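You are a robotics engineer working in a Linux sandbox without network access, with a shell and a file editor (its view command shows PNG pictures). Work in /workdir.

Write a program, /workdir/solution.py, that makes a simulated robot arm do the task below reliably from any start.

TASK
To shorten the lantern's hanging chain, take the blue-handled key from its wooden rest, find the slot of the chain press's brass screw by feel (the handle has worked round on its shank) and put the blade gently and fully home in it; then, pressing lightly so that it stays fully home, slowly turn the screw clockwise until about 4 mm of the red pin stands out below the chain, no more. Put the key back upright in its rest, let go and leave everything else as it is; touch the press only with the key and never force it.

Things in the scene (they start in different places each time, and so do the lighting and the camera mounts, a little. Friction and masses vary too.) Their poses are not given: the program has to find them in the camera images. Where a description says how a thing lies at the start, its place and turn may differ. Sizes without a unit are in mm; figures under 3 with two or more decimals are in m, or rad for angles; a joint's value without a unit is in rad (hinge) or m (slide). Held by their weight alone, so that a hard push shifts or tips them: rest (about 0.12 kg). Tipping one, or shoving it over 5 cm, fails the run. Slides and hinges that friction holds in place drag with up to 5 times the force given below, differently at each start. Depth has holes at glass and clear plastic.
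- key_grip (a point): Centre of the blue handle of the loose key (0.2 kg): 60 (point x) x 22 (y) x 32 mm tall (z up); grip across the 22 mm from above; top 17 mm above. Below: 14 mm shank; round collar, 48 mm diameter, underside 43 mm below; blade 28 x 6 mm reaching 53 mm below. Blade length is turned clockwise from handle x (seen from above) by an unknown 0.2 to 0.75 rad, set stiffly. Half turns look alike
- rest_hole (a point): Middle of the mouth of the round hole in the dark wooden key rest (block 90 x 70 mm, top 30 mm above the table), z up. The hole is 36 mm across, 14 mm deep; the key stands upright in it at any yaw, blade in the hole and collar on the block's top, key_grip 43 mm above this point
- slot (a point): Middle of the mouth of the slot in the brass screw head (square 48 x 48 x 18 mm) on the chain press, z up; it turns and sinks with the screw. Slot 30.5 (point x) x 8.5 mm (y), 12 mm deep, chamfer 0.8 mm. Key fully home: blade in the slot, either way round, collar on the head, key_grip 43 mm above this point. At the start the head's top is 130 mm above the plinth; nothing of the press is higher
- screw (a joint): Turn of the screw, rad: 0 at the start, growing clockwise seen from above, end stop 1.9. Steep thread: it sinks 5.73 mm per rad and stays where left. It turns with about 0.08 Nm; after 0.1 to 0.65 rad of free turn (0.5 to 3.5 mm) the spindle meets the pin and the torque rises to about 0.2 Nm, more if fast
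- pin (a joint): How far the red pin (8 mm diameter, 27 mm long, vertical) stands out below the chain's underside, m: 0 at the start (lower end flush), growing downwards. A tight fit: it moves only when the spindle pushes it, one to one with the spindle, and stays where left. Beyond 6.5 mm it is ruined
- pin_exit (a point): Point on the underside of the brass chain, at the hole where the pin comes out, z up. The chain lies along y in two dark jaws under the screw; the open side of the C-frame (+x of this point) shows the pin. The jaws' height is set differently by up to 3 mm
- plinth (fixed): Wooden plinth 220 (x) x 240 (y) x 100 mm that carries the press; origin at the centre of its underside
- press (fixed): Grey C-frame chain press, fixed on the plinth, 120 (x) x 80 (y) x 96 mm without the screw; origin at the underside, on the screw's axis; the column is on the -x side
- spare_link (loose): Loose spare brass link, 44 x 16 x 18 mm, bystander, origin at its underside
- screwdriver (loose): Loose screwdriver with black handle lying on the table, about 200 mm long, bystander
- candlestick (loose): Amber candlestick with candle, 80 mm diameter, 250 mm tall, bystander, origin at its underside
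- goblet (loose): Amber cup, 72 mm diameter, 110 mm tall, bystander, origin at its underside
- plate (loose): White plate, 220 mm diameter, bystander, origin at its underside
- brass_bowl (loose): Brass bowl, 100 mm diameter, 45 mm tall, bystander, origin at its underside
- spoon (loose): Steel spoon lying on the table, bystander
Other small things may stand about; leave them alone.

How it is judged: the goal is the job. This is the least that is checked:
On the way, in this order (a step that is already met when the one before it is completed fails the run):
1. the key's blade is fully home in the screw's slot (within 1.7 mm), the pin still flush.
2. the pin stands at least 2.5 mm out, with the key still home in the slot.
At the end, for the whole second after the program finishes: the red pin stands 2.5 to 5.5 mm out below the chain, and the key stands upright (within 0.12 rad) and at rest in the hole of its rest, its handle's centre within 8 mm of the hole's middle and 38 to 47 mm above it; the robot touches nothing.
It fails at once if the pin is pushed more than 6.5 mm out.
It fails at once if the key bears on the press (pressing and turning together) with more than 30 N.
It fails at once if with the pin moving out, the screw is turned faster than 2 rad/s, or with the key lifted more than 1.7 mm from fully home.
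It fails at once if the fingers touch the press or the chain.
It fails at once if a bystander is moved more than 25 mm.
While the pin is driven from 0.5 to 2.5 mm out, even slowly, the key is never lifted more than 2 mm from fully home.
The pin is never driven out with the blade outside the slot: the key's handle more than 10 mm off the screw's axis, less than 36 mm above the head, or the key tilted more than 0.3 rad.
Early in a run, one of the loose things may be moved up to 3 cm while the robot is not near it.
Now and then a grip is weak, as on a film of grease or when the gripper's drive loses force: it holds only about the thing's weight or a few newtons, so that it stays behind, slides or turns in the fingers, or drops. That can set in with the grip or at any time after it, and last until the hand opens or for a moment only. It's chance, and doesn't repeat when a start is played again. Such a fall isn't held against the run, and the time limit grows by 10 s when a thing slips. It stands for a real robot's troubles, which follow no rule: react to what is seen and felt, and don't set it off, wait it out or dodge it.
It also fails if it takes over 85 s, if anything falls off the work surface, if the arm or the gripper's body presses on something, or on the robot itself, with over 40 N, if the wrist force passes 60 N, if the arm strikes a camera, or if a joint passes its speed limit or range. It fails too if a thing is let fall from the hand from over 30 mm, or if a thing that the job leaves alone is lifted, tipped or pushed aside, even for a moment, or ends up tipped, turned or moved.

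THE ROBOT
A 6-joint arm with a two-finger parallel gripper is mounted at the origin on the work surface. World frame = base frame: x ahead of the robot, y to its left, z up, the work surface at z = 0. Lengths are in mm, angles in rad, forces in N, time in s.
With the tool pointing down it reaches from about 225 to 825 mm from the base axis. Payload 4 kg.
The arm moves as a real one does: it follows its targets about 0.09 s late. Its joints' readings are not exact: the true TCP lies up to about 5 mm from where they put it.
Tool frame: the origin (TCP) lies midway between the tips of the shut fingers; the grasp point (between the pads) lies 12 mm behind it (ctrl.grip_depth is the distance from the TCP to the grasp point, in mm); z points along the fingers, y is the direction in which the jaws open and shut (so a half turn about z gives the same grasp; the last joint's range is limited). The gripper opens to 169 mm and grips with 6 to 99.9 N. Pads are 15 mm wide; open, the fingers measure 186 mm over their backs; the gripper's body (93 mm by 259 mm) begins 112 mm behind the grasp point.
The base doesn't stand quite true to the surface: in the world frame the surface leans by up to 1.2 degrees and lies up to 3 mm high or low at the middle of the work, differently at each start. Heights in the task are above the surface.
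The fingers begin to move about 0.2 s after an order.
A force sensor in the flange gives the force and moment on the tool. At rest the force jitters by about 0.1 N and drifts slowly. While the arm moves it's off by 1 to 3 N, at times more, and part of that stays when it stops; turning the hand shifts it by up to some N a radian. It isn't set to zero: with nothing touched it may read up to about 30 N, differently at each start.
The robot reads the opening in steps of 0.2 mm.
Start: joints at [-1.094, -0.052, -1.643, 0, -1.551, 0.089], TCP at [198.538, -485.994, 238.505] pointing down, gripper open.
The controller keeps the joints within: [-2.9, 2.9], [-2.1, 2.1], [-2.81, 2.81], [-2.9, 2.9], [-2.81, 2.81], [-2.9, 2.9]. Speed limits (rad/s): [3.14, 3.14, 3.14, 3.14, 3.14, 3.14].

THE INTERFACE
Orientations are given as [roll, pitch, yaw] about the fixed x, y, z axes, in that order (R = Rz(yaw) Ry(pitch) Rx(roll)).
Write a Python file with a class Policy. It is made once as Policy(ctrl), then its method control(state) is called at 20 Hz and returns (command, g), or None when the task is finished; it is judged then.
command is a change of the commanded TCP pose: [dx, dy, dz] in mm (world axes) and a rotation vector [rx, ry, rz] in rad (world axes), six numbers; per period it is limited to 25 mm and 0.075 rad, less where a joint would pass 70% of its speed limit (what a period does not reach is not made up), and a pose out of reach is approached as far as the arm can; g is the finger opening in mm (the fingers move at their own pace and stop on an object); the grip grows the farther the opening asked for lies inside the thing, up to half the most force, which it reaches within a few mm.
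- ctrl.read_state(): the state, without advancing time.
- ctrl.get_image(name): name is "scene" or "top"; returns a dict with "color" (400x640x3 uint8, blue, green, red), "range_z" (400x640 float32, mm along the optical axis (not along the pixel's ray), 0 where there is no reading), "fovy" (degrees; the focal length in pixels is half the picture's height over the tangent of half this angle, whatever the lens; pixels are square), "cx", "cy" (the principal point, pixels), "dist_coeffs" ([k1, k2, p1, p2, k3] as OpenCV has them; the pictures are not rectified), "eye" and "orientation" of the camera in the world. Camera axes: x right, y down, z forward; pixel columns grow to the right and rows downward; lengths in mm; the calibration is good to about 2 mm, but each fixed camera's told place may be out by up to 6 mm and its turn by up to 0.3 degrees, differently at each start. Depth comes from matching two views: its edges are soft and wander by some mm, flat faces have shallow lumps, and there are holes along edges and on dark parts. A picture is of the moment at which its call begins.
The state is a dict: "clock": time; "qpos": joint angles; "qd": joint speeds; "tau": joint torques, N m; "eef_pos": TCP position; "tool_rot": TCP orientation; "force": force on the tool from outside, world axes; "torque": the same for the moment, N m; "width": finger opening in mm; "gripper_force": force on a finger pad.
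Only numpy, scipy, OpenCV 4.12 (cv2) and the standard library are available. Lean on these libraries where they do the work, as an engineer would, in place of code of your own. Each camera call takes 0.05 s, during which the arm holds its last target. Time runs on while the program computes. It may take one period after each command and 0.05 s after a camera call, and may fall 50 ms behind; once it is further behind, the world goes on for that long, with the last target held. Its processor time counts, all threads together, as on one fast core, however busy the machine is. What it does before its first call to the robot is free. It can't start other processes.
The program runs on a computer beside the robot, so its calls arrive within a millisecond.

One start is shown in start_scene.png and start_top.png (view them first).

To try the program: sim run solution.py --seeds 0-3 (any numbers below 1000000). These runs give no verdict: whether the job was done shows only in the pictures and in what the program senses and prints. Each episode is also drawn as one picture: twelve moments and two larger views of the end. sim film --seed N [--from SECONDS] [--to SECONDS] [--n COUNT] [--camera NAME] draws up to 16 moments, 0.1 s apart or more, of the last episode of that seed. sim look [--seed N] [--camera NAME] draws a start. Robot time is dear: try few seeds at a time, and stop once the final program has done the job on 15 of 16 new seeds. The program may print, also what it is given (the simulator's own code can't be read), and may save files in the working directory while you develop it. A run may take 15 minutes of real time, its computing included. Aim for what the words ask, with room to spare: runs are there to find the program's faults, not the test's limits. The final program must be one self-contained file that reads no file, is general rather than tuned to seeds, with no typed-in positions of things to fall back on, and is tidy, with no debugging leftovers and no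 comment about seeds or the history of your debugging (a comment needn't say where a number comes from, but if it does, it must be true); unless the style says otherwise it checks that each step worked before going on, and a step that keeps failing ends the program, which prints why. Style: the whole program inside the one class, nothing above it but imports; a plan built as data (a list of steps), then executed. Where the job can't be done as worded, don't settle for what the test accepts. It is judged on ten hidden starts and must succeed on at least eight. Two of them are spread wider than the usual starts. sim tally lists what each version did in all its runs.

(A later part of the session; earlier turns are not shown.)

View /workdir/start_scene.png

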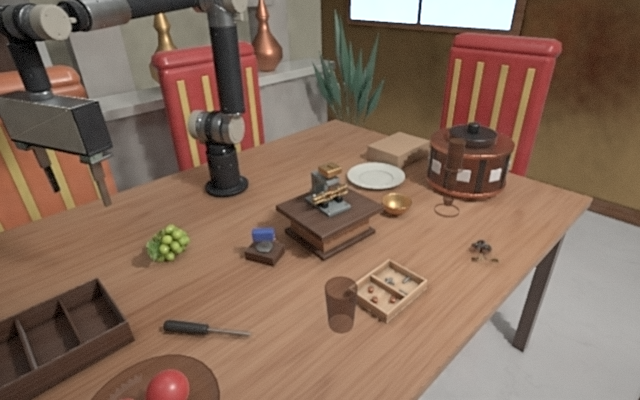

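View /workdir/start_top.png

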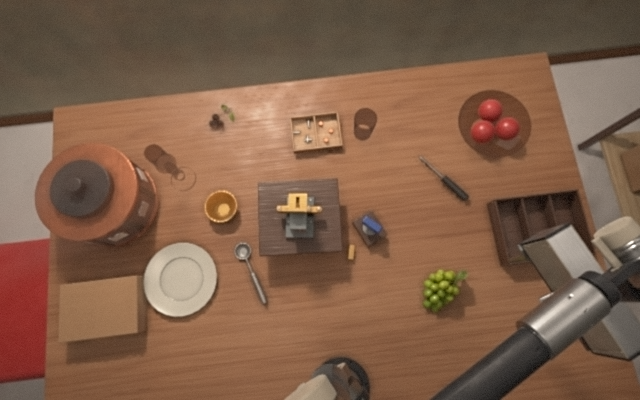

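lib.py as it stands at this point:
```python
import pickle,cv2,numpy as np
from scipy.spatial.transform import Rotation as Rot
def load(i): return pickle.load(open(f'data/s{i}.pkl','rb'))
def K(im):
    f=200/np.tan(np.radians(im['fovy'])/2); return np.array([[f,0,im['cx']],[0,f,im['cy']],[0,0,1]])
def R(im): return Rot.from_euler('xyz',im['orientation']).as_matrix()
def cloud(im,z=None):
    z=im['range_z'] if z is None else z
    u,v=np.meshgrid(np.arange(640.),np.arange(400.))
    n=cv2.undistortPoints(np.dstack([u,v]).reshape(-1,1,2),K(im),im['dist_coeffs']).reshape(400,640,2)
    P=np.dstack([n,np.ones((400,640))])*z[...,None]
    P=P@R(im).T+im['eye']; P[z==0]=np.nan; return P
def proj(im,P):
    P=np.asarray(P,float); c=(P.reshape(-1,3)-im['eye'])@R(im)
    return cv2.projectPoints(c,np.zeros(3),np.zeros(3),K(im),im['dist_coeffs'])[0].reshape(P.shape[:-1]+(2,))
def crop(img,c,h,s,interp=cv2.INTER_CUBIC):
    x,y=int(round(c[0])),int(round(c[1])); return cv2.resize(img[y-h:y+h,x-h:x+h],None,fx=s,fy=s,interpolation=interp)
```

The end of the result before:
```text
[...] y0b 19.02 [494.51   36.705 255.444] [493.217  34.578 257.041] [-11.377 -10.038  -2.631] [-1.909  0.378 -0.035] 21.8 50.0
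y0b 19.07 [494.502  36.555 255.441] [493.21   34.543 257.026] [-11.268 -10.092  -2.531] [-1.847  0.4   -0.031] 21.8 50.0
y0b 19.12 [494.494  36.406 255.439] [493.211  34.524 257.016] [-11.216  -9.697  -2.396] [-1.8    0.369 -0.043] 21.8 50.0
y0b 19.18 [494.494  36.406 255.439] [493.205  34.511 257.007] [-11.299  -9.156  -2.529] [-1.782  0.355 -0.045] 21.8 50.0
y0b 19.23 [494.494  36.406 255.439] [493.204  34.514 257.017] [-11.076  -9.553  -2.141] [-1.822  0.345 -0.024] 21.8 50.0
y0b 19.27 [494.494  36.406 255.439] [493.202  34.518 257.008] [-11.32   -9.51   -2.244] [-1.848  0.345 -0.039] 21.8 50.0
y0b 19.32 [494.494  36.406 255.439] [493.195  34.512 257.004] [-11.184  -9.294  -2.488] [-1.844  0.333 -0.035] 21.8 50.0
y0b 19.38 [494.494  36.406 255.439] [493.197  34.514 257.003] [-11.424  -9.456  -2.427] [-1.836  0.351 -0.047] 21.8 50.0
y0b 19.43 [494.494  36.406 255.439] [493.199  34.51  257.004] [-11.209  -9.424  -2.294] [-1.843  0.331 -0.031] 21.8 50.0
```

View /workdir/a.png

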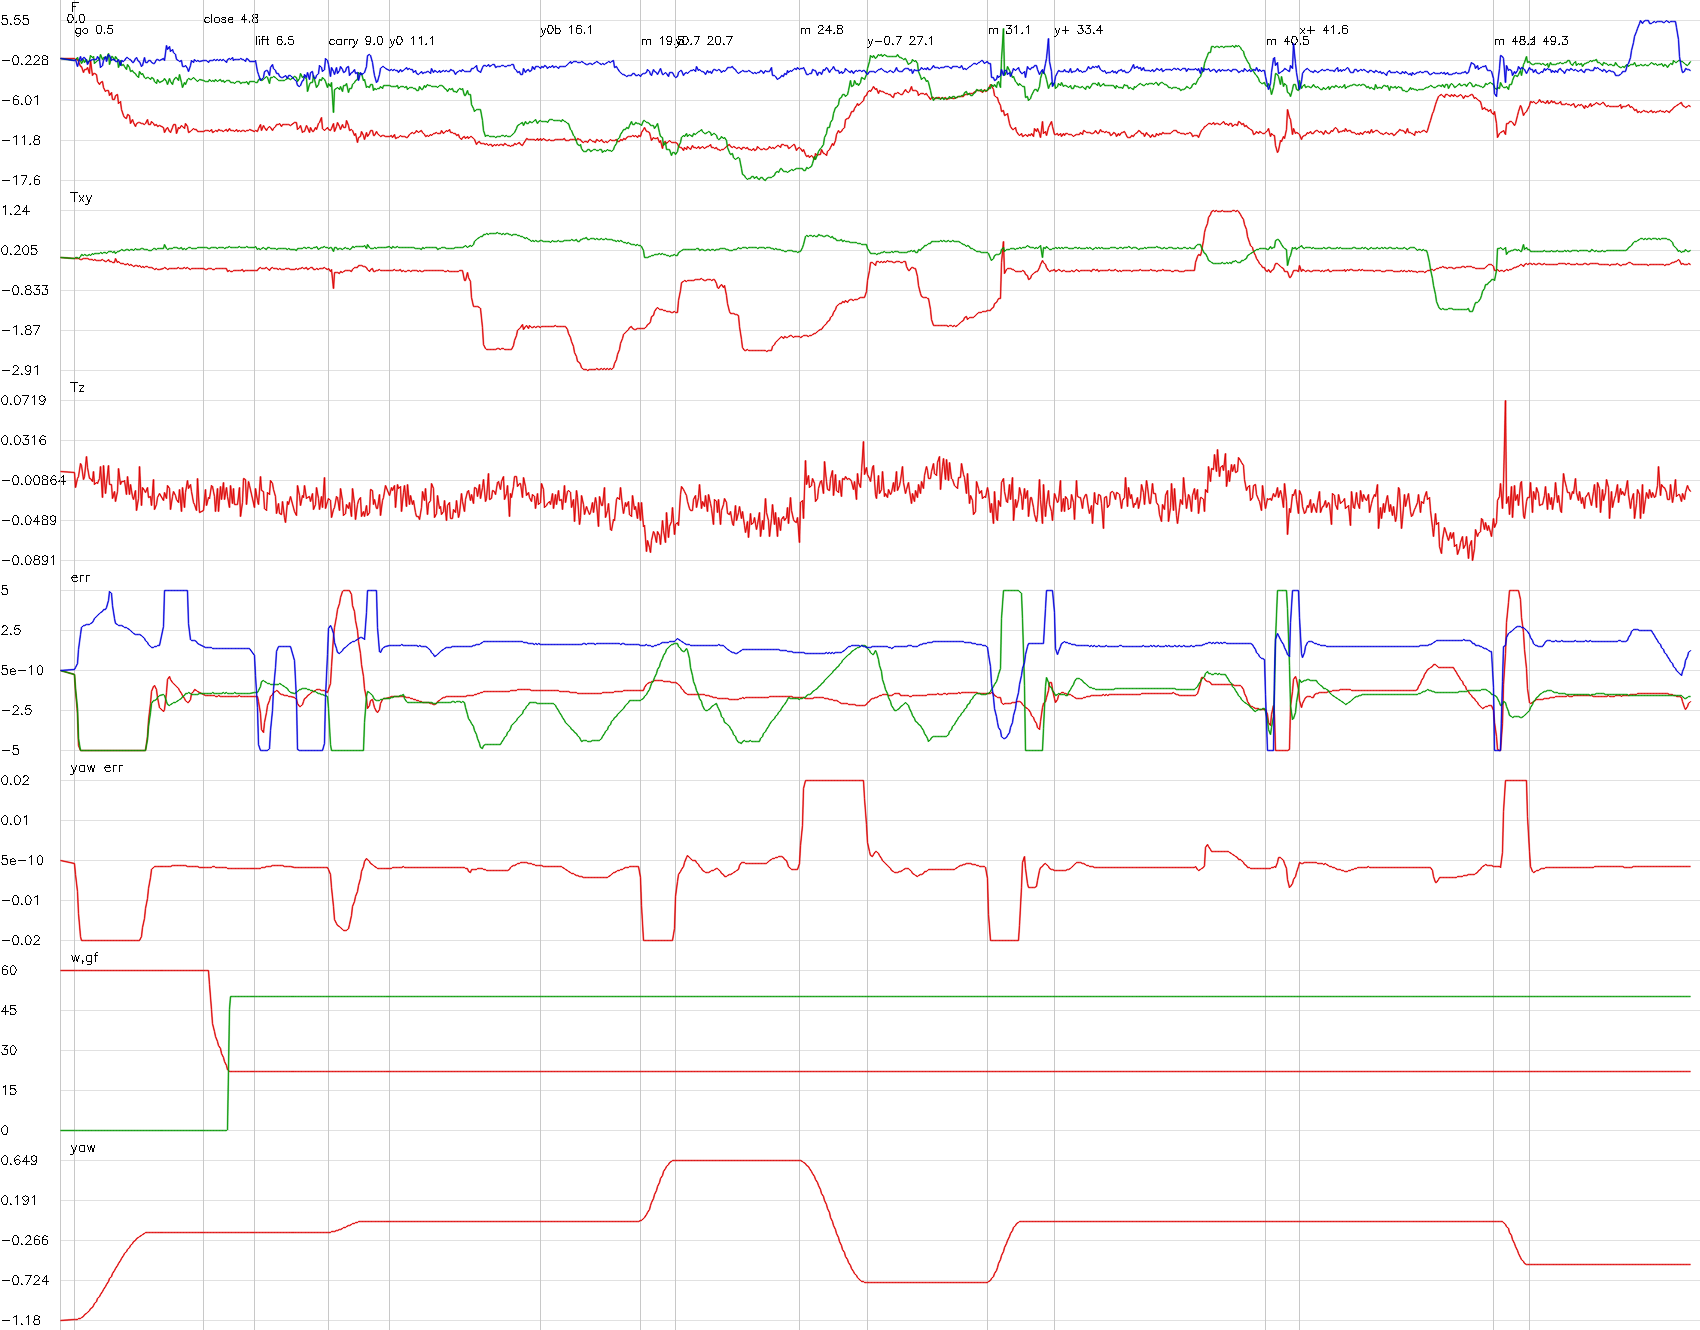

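```bash
cd /workdir; cat > p2.py <<'E'
import pickle,sys
from lib import *
np.set_printoptions(precision=2,suppress=True,linewidth=200)
rows=[]
for f in('data/e_2570.pkl','data/e_2254.pkl'):
  L,I=pickle.load(open(f,'rb'))
  for tag in('y0','y+','x+','z'):
    S=[l for l in L if l['tag']==tag]; T0=np.mean([l['torque'] for l in S[3:10]],0);F0=np.mean([l['force'] for l in S[3:10]],0)
    k=next(i for i,l in enumerate(S) if i>10 and (np.linalg.norm(l['torque']-T0)>.15 or l['force'][2]-F0[2]>2))
    if '2570' in f:
      print(tag)
      for l in S[k-4:k+14]: print('  ',l['cmd'],l['eef_pos'],(l['tool_rot']-S[5]['tool_rot'])*1e3,l['force']-F0,l['torque']-T0)
    else: print(tag,S[k]['eef_pos'],S[k]['torque']-T0)
  for n in('scene','top'):
    rows.append(np.hstack([crop(im[n]['color'],proj(im[n],st['eef_pos']-[0,0,40 if k==0 else 0]),34,4) for k,(tag,st,im) in enumerate(I)]))
cv2.imwrite('a.png',np.vstack(rows))
E
python3 p2.py
```

View /workdir/a.png

```text
y0
   [494.41  34.76 255.42] [492.76  32.76 256.88] [0.25 0.16 0.04] [ 0.32 -0.45 -0.15] [-0.02 -0.02 -0.02]
   [494.43  35.06 255.42] [492.78  33.06 256.9 ] [0.24 0.14 0.05] [-0.03 -0.25  0.04] [-0.01 -0.02 -0.02]
   [494.44  35.36 255.42] [492.79  33.35 256.9 ] [0.24 0.14 0.03] [-0.35 -0.42 -0.09] [-0.02  0.    0.  ]
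   [494.46  35.66 255.43] [492.8   33.67 256.9 ] [0.24 0.16 0.07] [-0.09 -0.22  0.21] [-0.01  0.   -0.01]
   [494.47  35.96 255.43] [492.82  33.91 256.92] [0.17 0.15 0.02] [ 0.01 -1.25 -0.1 ] [-0.27  0.02 -0.02]
   [494.49  36.26 255.44] [492.84  33.91 256.93] [ 0.16  0.16 -0.31] [-0.21 -1.26 -0.15] [-0.27  0.04 -0.01]
   [494.5   36.56 255.44] [492.88  33.77 256.9 ] [ 0.21  0.2  -0.38] [ 0.04 -0.57 -0.17] [-0.06  0.    0.  ]
   [494.52  36.85 255.45] [492.92  33.85 256.91] [ 0.17  0.2  -1.03] [-0.27 -1.09 -0.12] [-0.18  0.01  0.  ]
   [494.53  37.15 255.45] [492.93  33.91 256.92] [ 0.17  0.21 -1.28] [-0.01 -1.13 -0.06] [-0.29  0.04 -0.01]
   [494.55  37.45 255.45] [492.95  34.11 256.92] [ 0.03  0.21 -0.56] [ 0.07 -2.52  0.25] [-0.71  0.01 -0.  ]
   [494.56  37.75 255.46] [492.99  34.22 256.98] [-0.58  0.07 -0.51] [-0.25 -3.24  0.37] [-0.94  0.08 -0.01]
   [494.58  38.05 255.46] [493.03  34.25 257.01] [-1.55 -0.06 -0.43] [-0.33 -3.6   0.53] [-0.94  0.14  0.01]
   [494.59  38.35 255.47] [493.07  34.29 257.04] [-2.61 -0.2  -0.44] [-1.15 -3.38  0.68] [-0.93  0.21  0.01]
   [494.61  38.65 255.47] [493.12  34.35 257.07] [-3.66 -0.36 -0.38] [-0.81 -3.33  0.07] [-0.95  0.23 -0.  ]
   [494.62  38.95 255.48] [493.17  34.37 257.09] [-4.76 -0.5  -0.33] [-0.74 -3.3  -0.08] [-0.98  0.25  0.01]
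   [494.64  39.25 255.48] [493.23  34.42 257.14] [-5.78 -0.71 -0.21] [-0.96 -3.26 -0.21] [-0.99  0.29 -0.01]
   [494.65  39.55 255.48] [493.27  34.64 257.19] [-6.06 -0.8  -0.31] [-0.97 -4.89  0.52] [-1.49  0.27  0.01]
   [494.65  39.55 255.48] [493.29  34.82 257.24] [-6.18 -0.85 -0.45] [-1.04 -6.31  0.7 ] [-1.92  0.32  0.01]
y+
   [499.32 131.12 256.77] [497.73 129.9  258.26] [-0.15 -0.27  0.85] [ 0.2  -0.53  0.22] [0.01 0.   0.  ]
   [499.31 130.92 256.77] [497.73 129.69 258.27] [-0.14 -0.32  0.84] [ 0.14 -0.33  0.19] [ 0.02 -0.01 -0.01]
   [499.3  130.72 256.77] [497.71 129.5  258.26] [-0.13 -0.3   0.85] [-0.32  0.05  0.3 ] [ 0.02 -0.01  0.  ]
   [499.29 130.52 256.76] [497.7  129.3  258.25] [-0.16 -0.28  0.85] [-0.21  0.19  0.2 ] [ 0.   -0.01  0.01]
   [499.28 130.32 256.76] [497.71 129.17 258.28] [-0.05 -0.37  0.91] [-0.15  0.1   0.41] [0.22 0.04 0.  ]
   [499.27 130.12 256.76] [497.78 129.08 258.29] [ 0.1  -0.62  0.39] [-0.16  0.63  0.16] [0.36 0.08 0.01]
   [499.26 129.92 256.76] [498.   129.03 258.29] [ 0.37 -1.21 -0.08] [-0.46  0.89  0.32] [ 0.43  0.09 -0.01]
   [499.25 129.73 256.75] [498.4  129.02 258.26] [ 0.82 -2.26  0.21] [ 0.22  1.22 -0.36] [0.4  0.08 0.  ]
   [499.24 129.53 256.75] [498.76 128.95 258.29] [ 1.19 -3.17  0.43] [0.61 1.63 0.58] [0.51 0.01 0.  ]
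   [499.23 129.33 256.75] [498.74 128.83 258.33] [ 1.25 -3.19  0.72] [ 0.89  2.2  -0.11] [ 0.77 -0.08  0.  ]
   [499.22 129.13 256.74] [498.7  128.74 258.36] [ 1.38 -3.14  1.36] [1.12 3.17 0.39] [ 0.98 -0.14 -0.01]
   [499.21 128.93 256.74] [498.58 128.69 258.38] [ 1.62 -2.97  5.68] [1.1  3.54 0.23] [ 1.1  -0.15  0.01]
   [499.2  128.73 256.74] [498.49 128.61 258.4 ] [ 1.83 -2.81  6.48] [1.39 4.26 0.28] [ 1.23 -0.26  0.01]
   [499.2  128.73 256.74] [498.46 128.53 258.44] [ 2.08 -2.79  6.04] [1.59 4.63 0.38] [ 1.37 -0.33  0.03]
   [499.2  128.73 256.74] [498.43 128.5  258.45] [ 2.16 -2.68  5.27] [ 1.51  4.69 -0.12] [ 1.47 -0.36  0.02]
   [499.2  128.73 256.74] [498.31 128.47 258.42] [ 2.18 -2.37  4.86] [1.4  5.58 0.09] [ 1.55 -0.37  0.03]
   [499.2  128.73 256.74] [498.31 128.47 258.43] [ 2.21 -2.38  4.86] [1.71 5.56 0.2 ] [ 1.56 -0.4   0.03]
   [499.2  128.73 256.74] [498.31 128.48 258.42] [ 2.21 -2.37  4.87] [1.47 5.36 0.2 ] [ 1.53 -0.39  0.05]
x+
   [544.34  83.18 255.87] [543.68  81.77 257.38] [-0.13 -1.99 -1.08] [ 0.33 -0.48 -0.24] [-0.03 -0.07  0.01]
   [544.14  83.19 255.87] [543.66  81.83 257.38] [ 0.02 -2.44 -1.09] [ 0.4  -0.48 -0.28] [-0.03 -0.04  0.  ]
   [543.94  83.2  255.88] [543.64  81.88 257.38] [ 0.16 -2.91 -1.1 ] [ 0.4  -0.34 -0.16] [-0.04 -0.06  0.01]
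   [543.74  83.21 255.88] [543.64  81.93 257.38] [ 0.28 -3.38 -1.11] [ 0.18 -0.16 -0.11] [-0.01 -0.06  0.02]
   [543.54  83.22 255.88] [543.56  81.97 257.38] [ 0.37 -3.69 -1.12] [ 0.39 -0.08 -0.11] [-0.   -0.15  0.01]
   [543.34  83.23 255.88] [543.42  81.96 257.44] [ 0.36 -3.85 -1.12] [ 1.46  0.   -0.54] [ 0.01 -0.37  0.01]
   [543.14  83.24 255.88] [543.3   81.96 257.5 ] [ 0.31 -4.05 -1.19] [ 1.83  0.1  -0.62] [ 0.05 -0.56 -0.  ]
   [542.94  83.25 255.88] [543.18  81.93 257.56] [ 0.26 -4.24 -1.79] [ 2.87  0.03 -0.51] [ 0.04 -0.78 -0.02]
   [542.74  83.26 255.88] [543.06  81.89 257.6 ] [ 0.19 -4.38 -3.51] [ 3.25 -0.15 -0.27] [ 0.02 -0.97 -0.03]
   [542.54  83.27 255.88] [542.92  81.86 257.66] [ 0.14 -4.53 -4.92] [ 4.27 -0.16 -0.42] [ 0.02 -1.2  -0.01]
   [542.54  83.27 255.88] [542.81  81.86 257.71] [ 0.14 -4.73 -4.78] [ 4.67 -0.07 -0.39] [ 0.05 -1.39 -0.02]
   [542.54  83.27 255.88] [542.73  81.87 257.73] [ 0.17 -4.81 -4.09] [ 5.38  0.11 -0.4 ] [ 0.05 -1.52 -0.02]
   [542.54  83.27 255.88] [542.71  81.88 257.73] [ 0.17 -4.84 -3.64] [ 5.49  0.08 -0.42] [ 0.09 -1.57 -0.04]
   [542.54  83.27 255.88] [542.7   81.88 257.75] [ 0.16 -4.86 -3.59] [ 5.58  0.03 -0.38] [ 0.08 -1.59 -0.05]
   [542.54  83.27 255.88] [542.7   81.87 257.75] [ 0.16 -4.87 -3.61] [ 5.44  0.29 -0.53] [ 0.1  -1.57 -0.03]
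   [542.54  83.27 255.88] [542.7   81.86 257.75] [ 0.16 -4.86 -3.62] [ 5.28 -0.13 -0.35] [ 0.08 -1.6  -0.02]
   [542.54  83.27 255.88] [542.69  81.87 257.74] [ 0.16 -4.84 -3.62] [ 5.67  0.26 -0.59] [ 0.08 -1.58 -0.02]
   [542.54  83.27 255.88] [542.7   81.87 257.75] [ 0.16 -4.86 -3.61] [ 5.62  0.3  -0.33] [ 0.07 -1.59 -0.03]
z
   [497.09  85.33 274.13] [495.47  83.79 275.93] [ 0.88 -1.7   0.95] [-0.73 -0.51  0.04] [-0.02  0.03  0.  ]
   [497.09  85.33 273.93] [495.47  83.78 275.74] [ 0.89 -1.72  0.95] [-0.61 -0.27  0.06] [-0.02  0.01  0.01]
   [497.09  85.33 273.73] [495.47  83.78 275.57] [ 0.89 -1.76  0.96] [-0.58 -0.14  1.07] [0.01 0.05 0.02]
   [497.08  85.34 273.53] [495.5   83.75 275.56] [ 1.   -1.99  0.95] [-0.32 -0.36  1.2 ] [0.03 0.09 0.  ]
   [497.08  85.34 273.33] [495.53  83.74 275.54] [ 1.14 -2.16  0.95] [-0.81 -0.1   2.08] [ 0.04  0.13 -0.01]
   [497.08  85.34 273.13] [495.54  83.74 275.52] [ 1.26 -2.37  0.96] [-0.73 -0.04  3.18] [ 0.01  0.17 -0.  ]
   [497.08  85.35 272.93] [495.55  83.75 275.47] [ 1.31 -2.54  1.07] [-0.93 -0.13  4.36] [-0.    0.23  0.  ]
   [497.08  85.35 272.93] [495.56  83.76 275.44] [ 1.43 -2.72  1.09] [-1.24  0.14  5.17] [-0.    0.26 -0.02]
   [497.08  85.35 272.93] [495.57  83.75 275.43] [ 1.51 -2.84  1.09] [-1.16 -0.36  5.85] [-0.01  0.26 -0.01]
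   [497.08  85.35 272.93] [495.59  83.75 275.44] [ 1.57 -2.9   1.08] [-1.49 -0.2   6.33] [-0.01  0.28  0.01]
   [497.08  85.35 272.93] [495.6   83.75 275.41] [ 1.57 -2.91  1.1 ] [-1.42 -0.22  7.03] [-0.01  0.32  0.  ]
   [497.08  85.35 272.93] [495.6   83.75 275.4 ] [ 1.58 -2.93  1.09] [-1.5  -0.13  7.42] [-0.    0.34 -0.02]
   [497.08  85.35 272.93] [495.6   83.74 275.41] [ 1.58 -2.95  1.08] [-1.38 -0.19  7.08] [-0.02  0.34  0.01]
   [497.08  85.35 272.93] [495.59  83.76 275.4 ] [ 1.56 -2.91  1.12] [-1.19 -0.19  7.38] [-0.01  0.32 -0.02]
   [497.08  85.35 272.93] [495.6   83.75 275.4 ] [ 1.58 -2.91  1.09] [-1.36 -0.13  7.43] [-0.    0.34 -0.  ]
   [497.08  85.35 272.93] [495.6   83.75 275.4 ] [ 1.59 -2.93  1.09] [-1.41 -0.26  7.44] [-0.01  0.32  0.01]
   [497.08  85.35 272.93] [495.6   83.75 275.42] [ 1.6  -2.94  1.08] [-1.48 -0.2   7.41] [-0.03  0.33 -0.  ]
   [497.08  85.35 272.93] [495.6   83.75 275.4 ] [ 1.57 -2.92  1.11] [-1.35 -0.12  7.05] [-0.02  0.33  0.01]
y0 [536.99 -17.93 252.9 ] [-0.3   0.07  0.01]
y+ [553.26  76.04 254.56] [ 0.18 -0.02  0.  ]
x+ [596.48  25.57 254.13] [-0.02 -0.2   0.  ]
z [545.89  33.59 272.74] [ 0.05  0.1  -0.  ]
```

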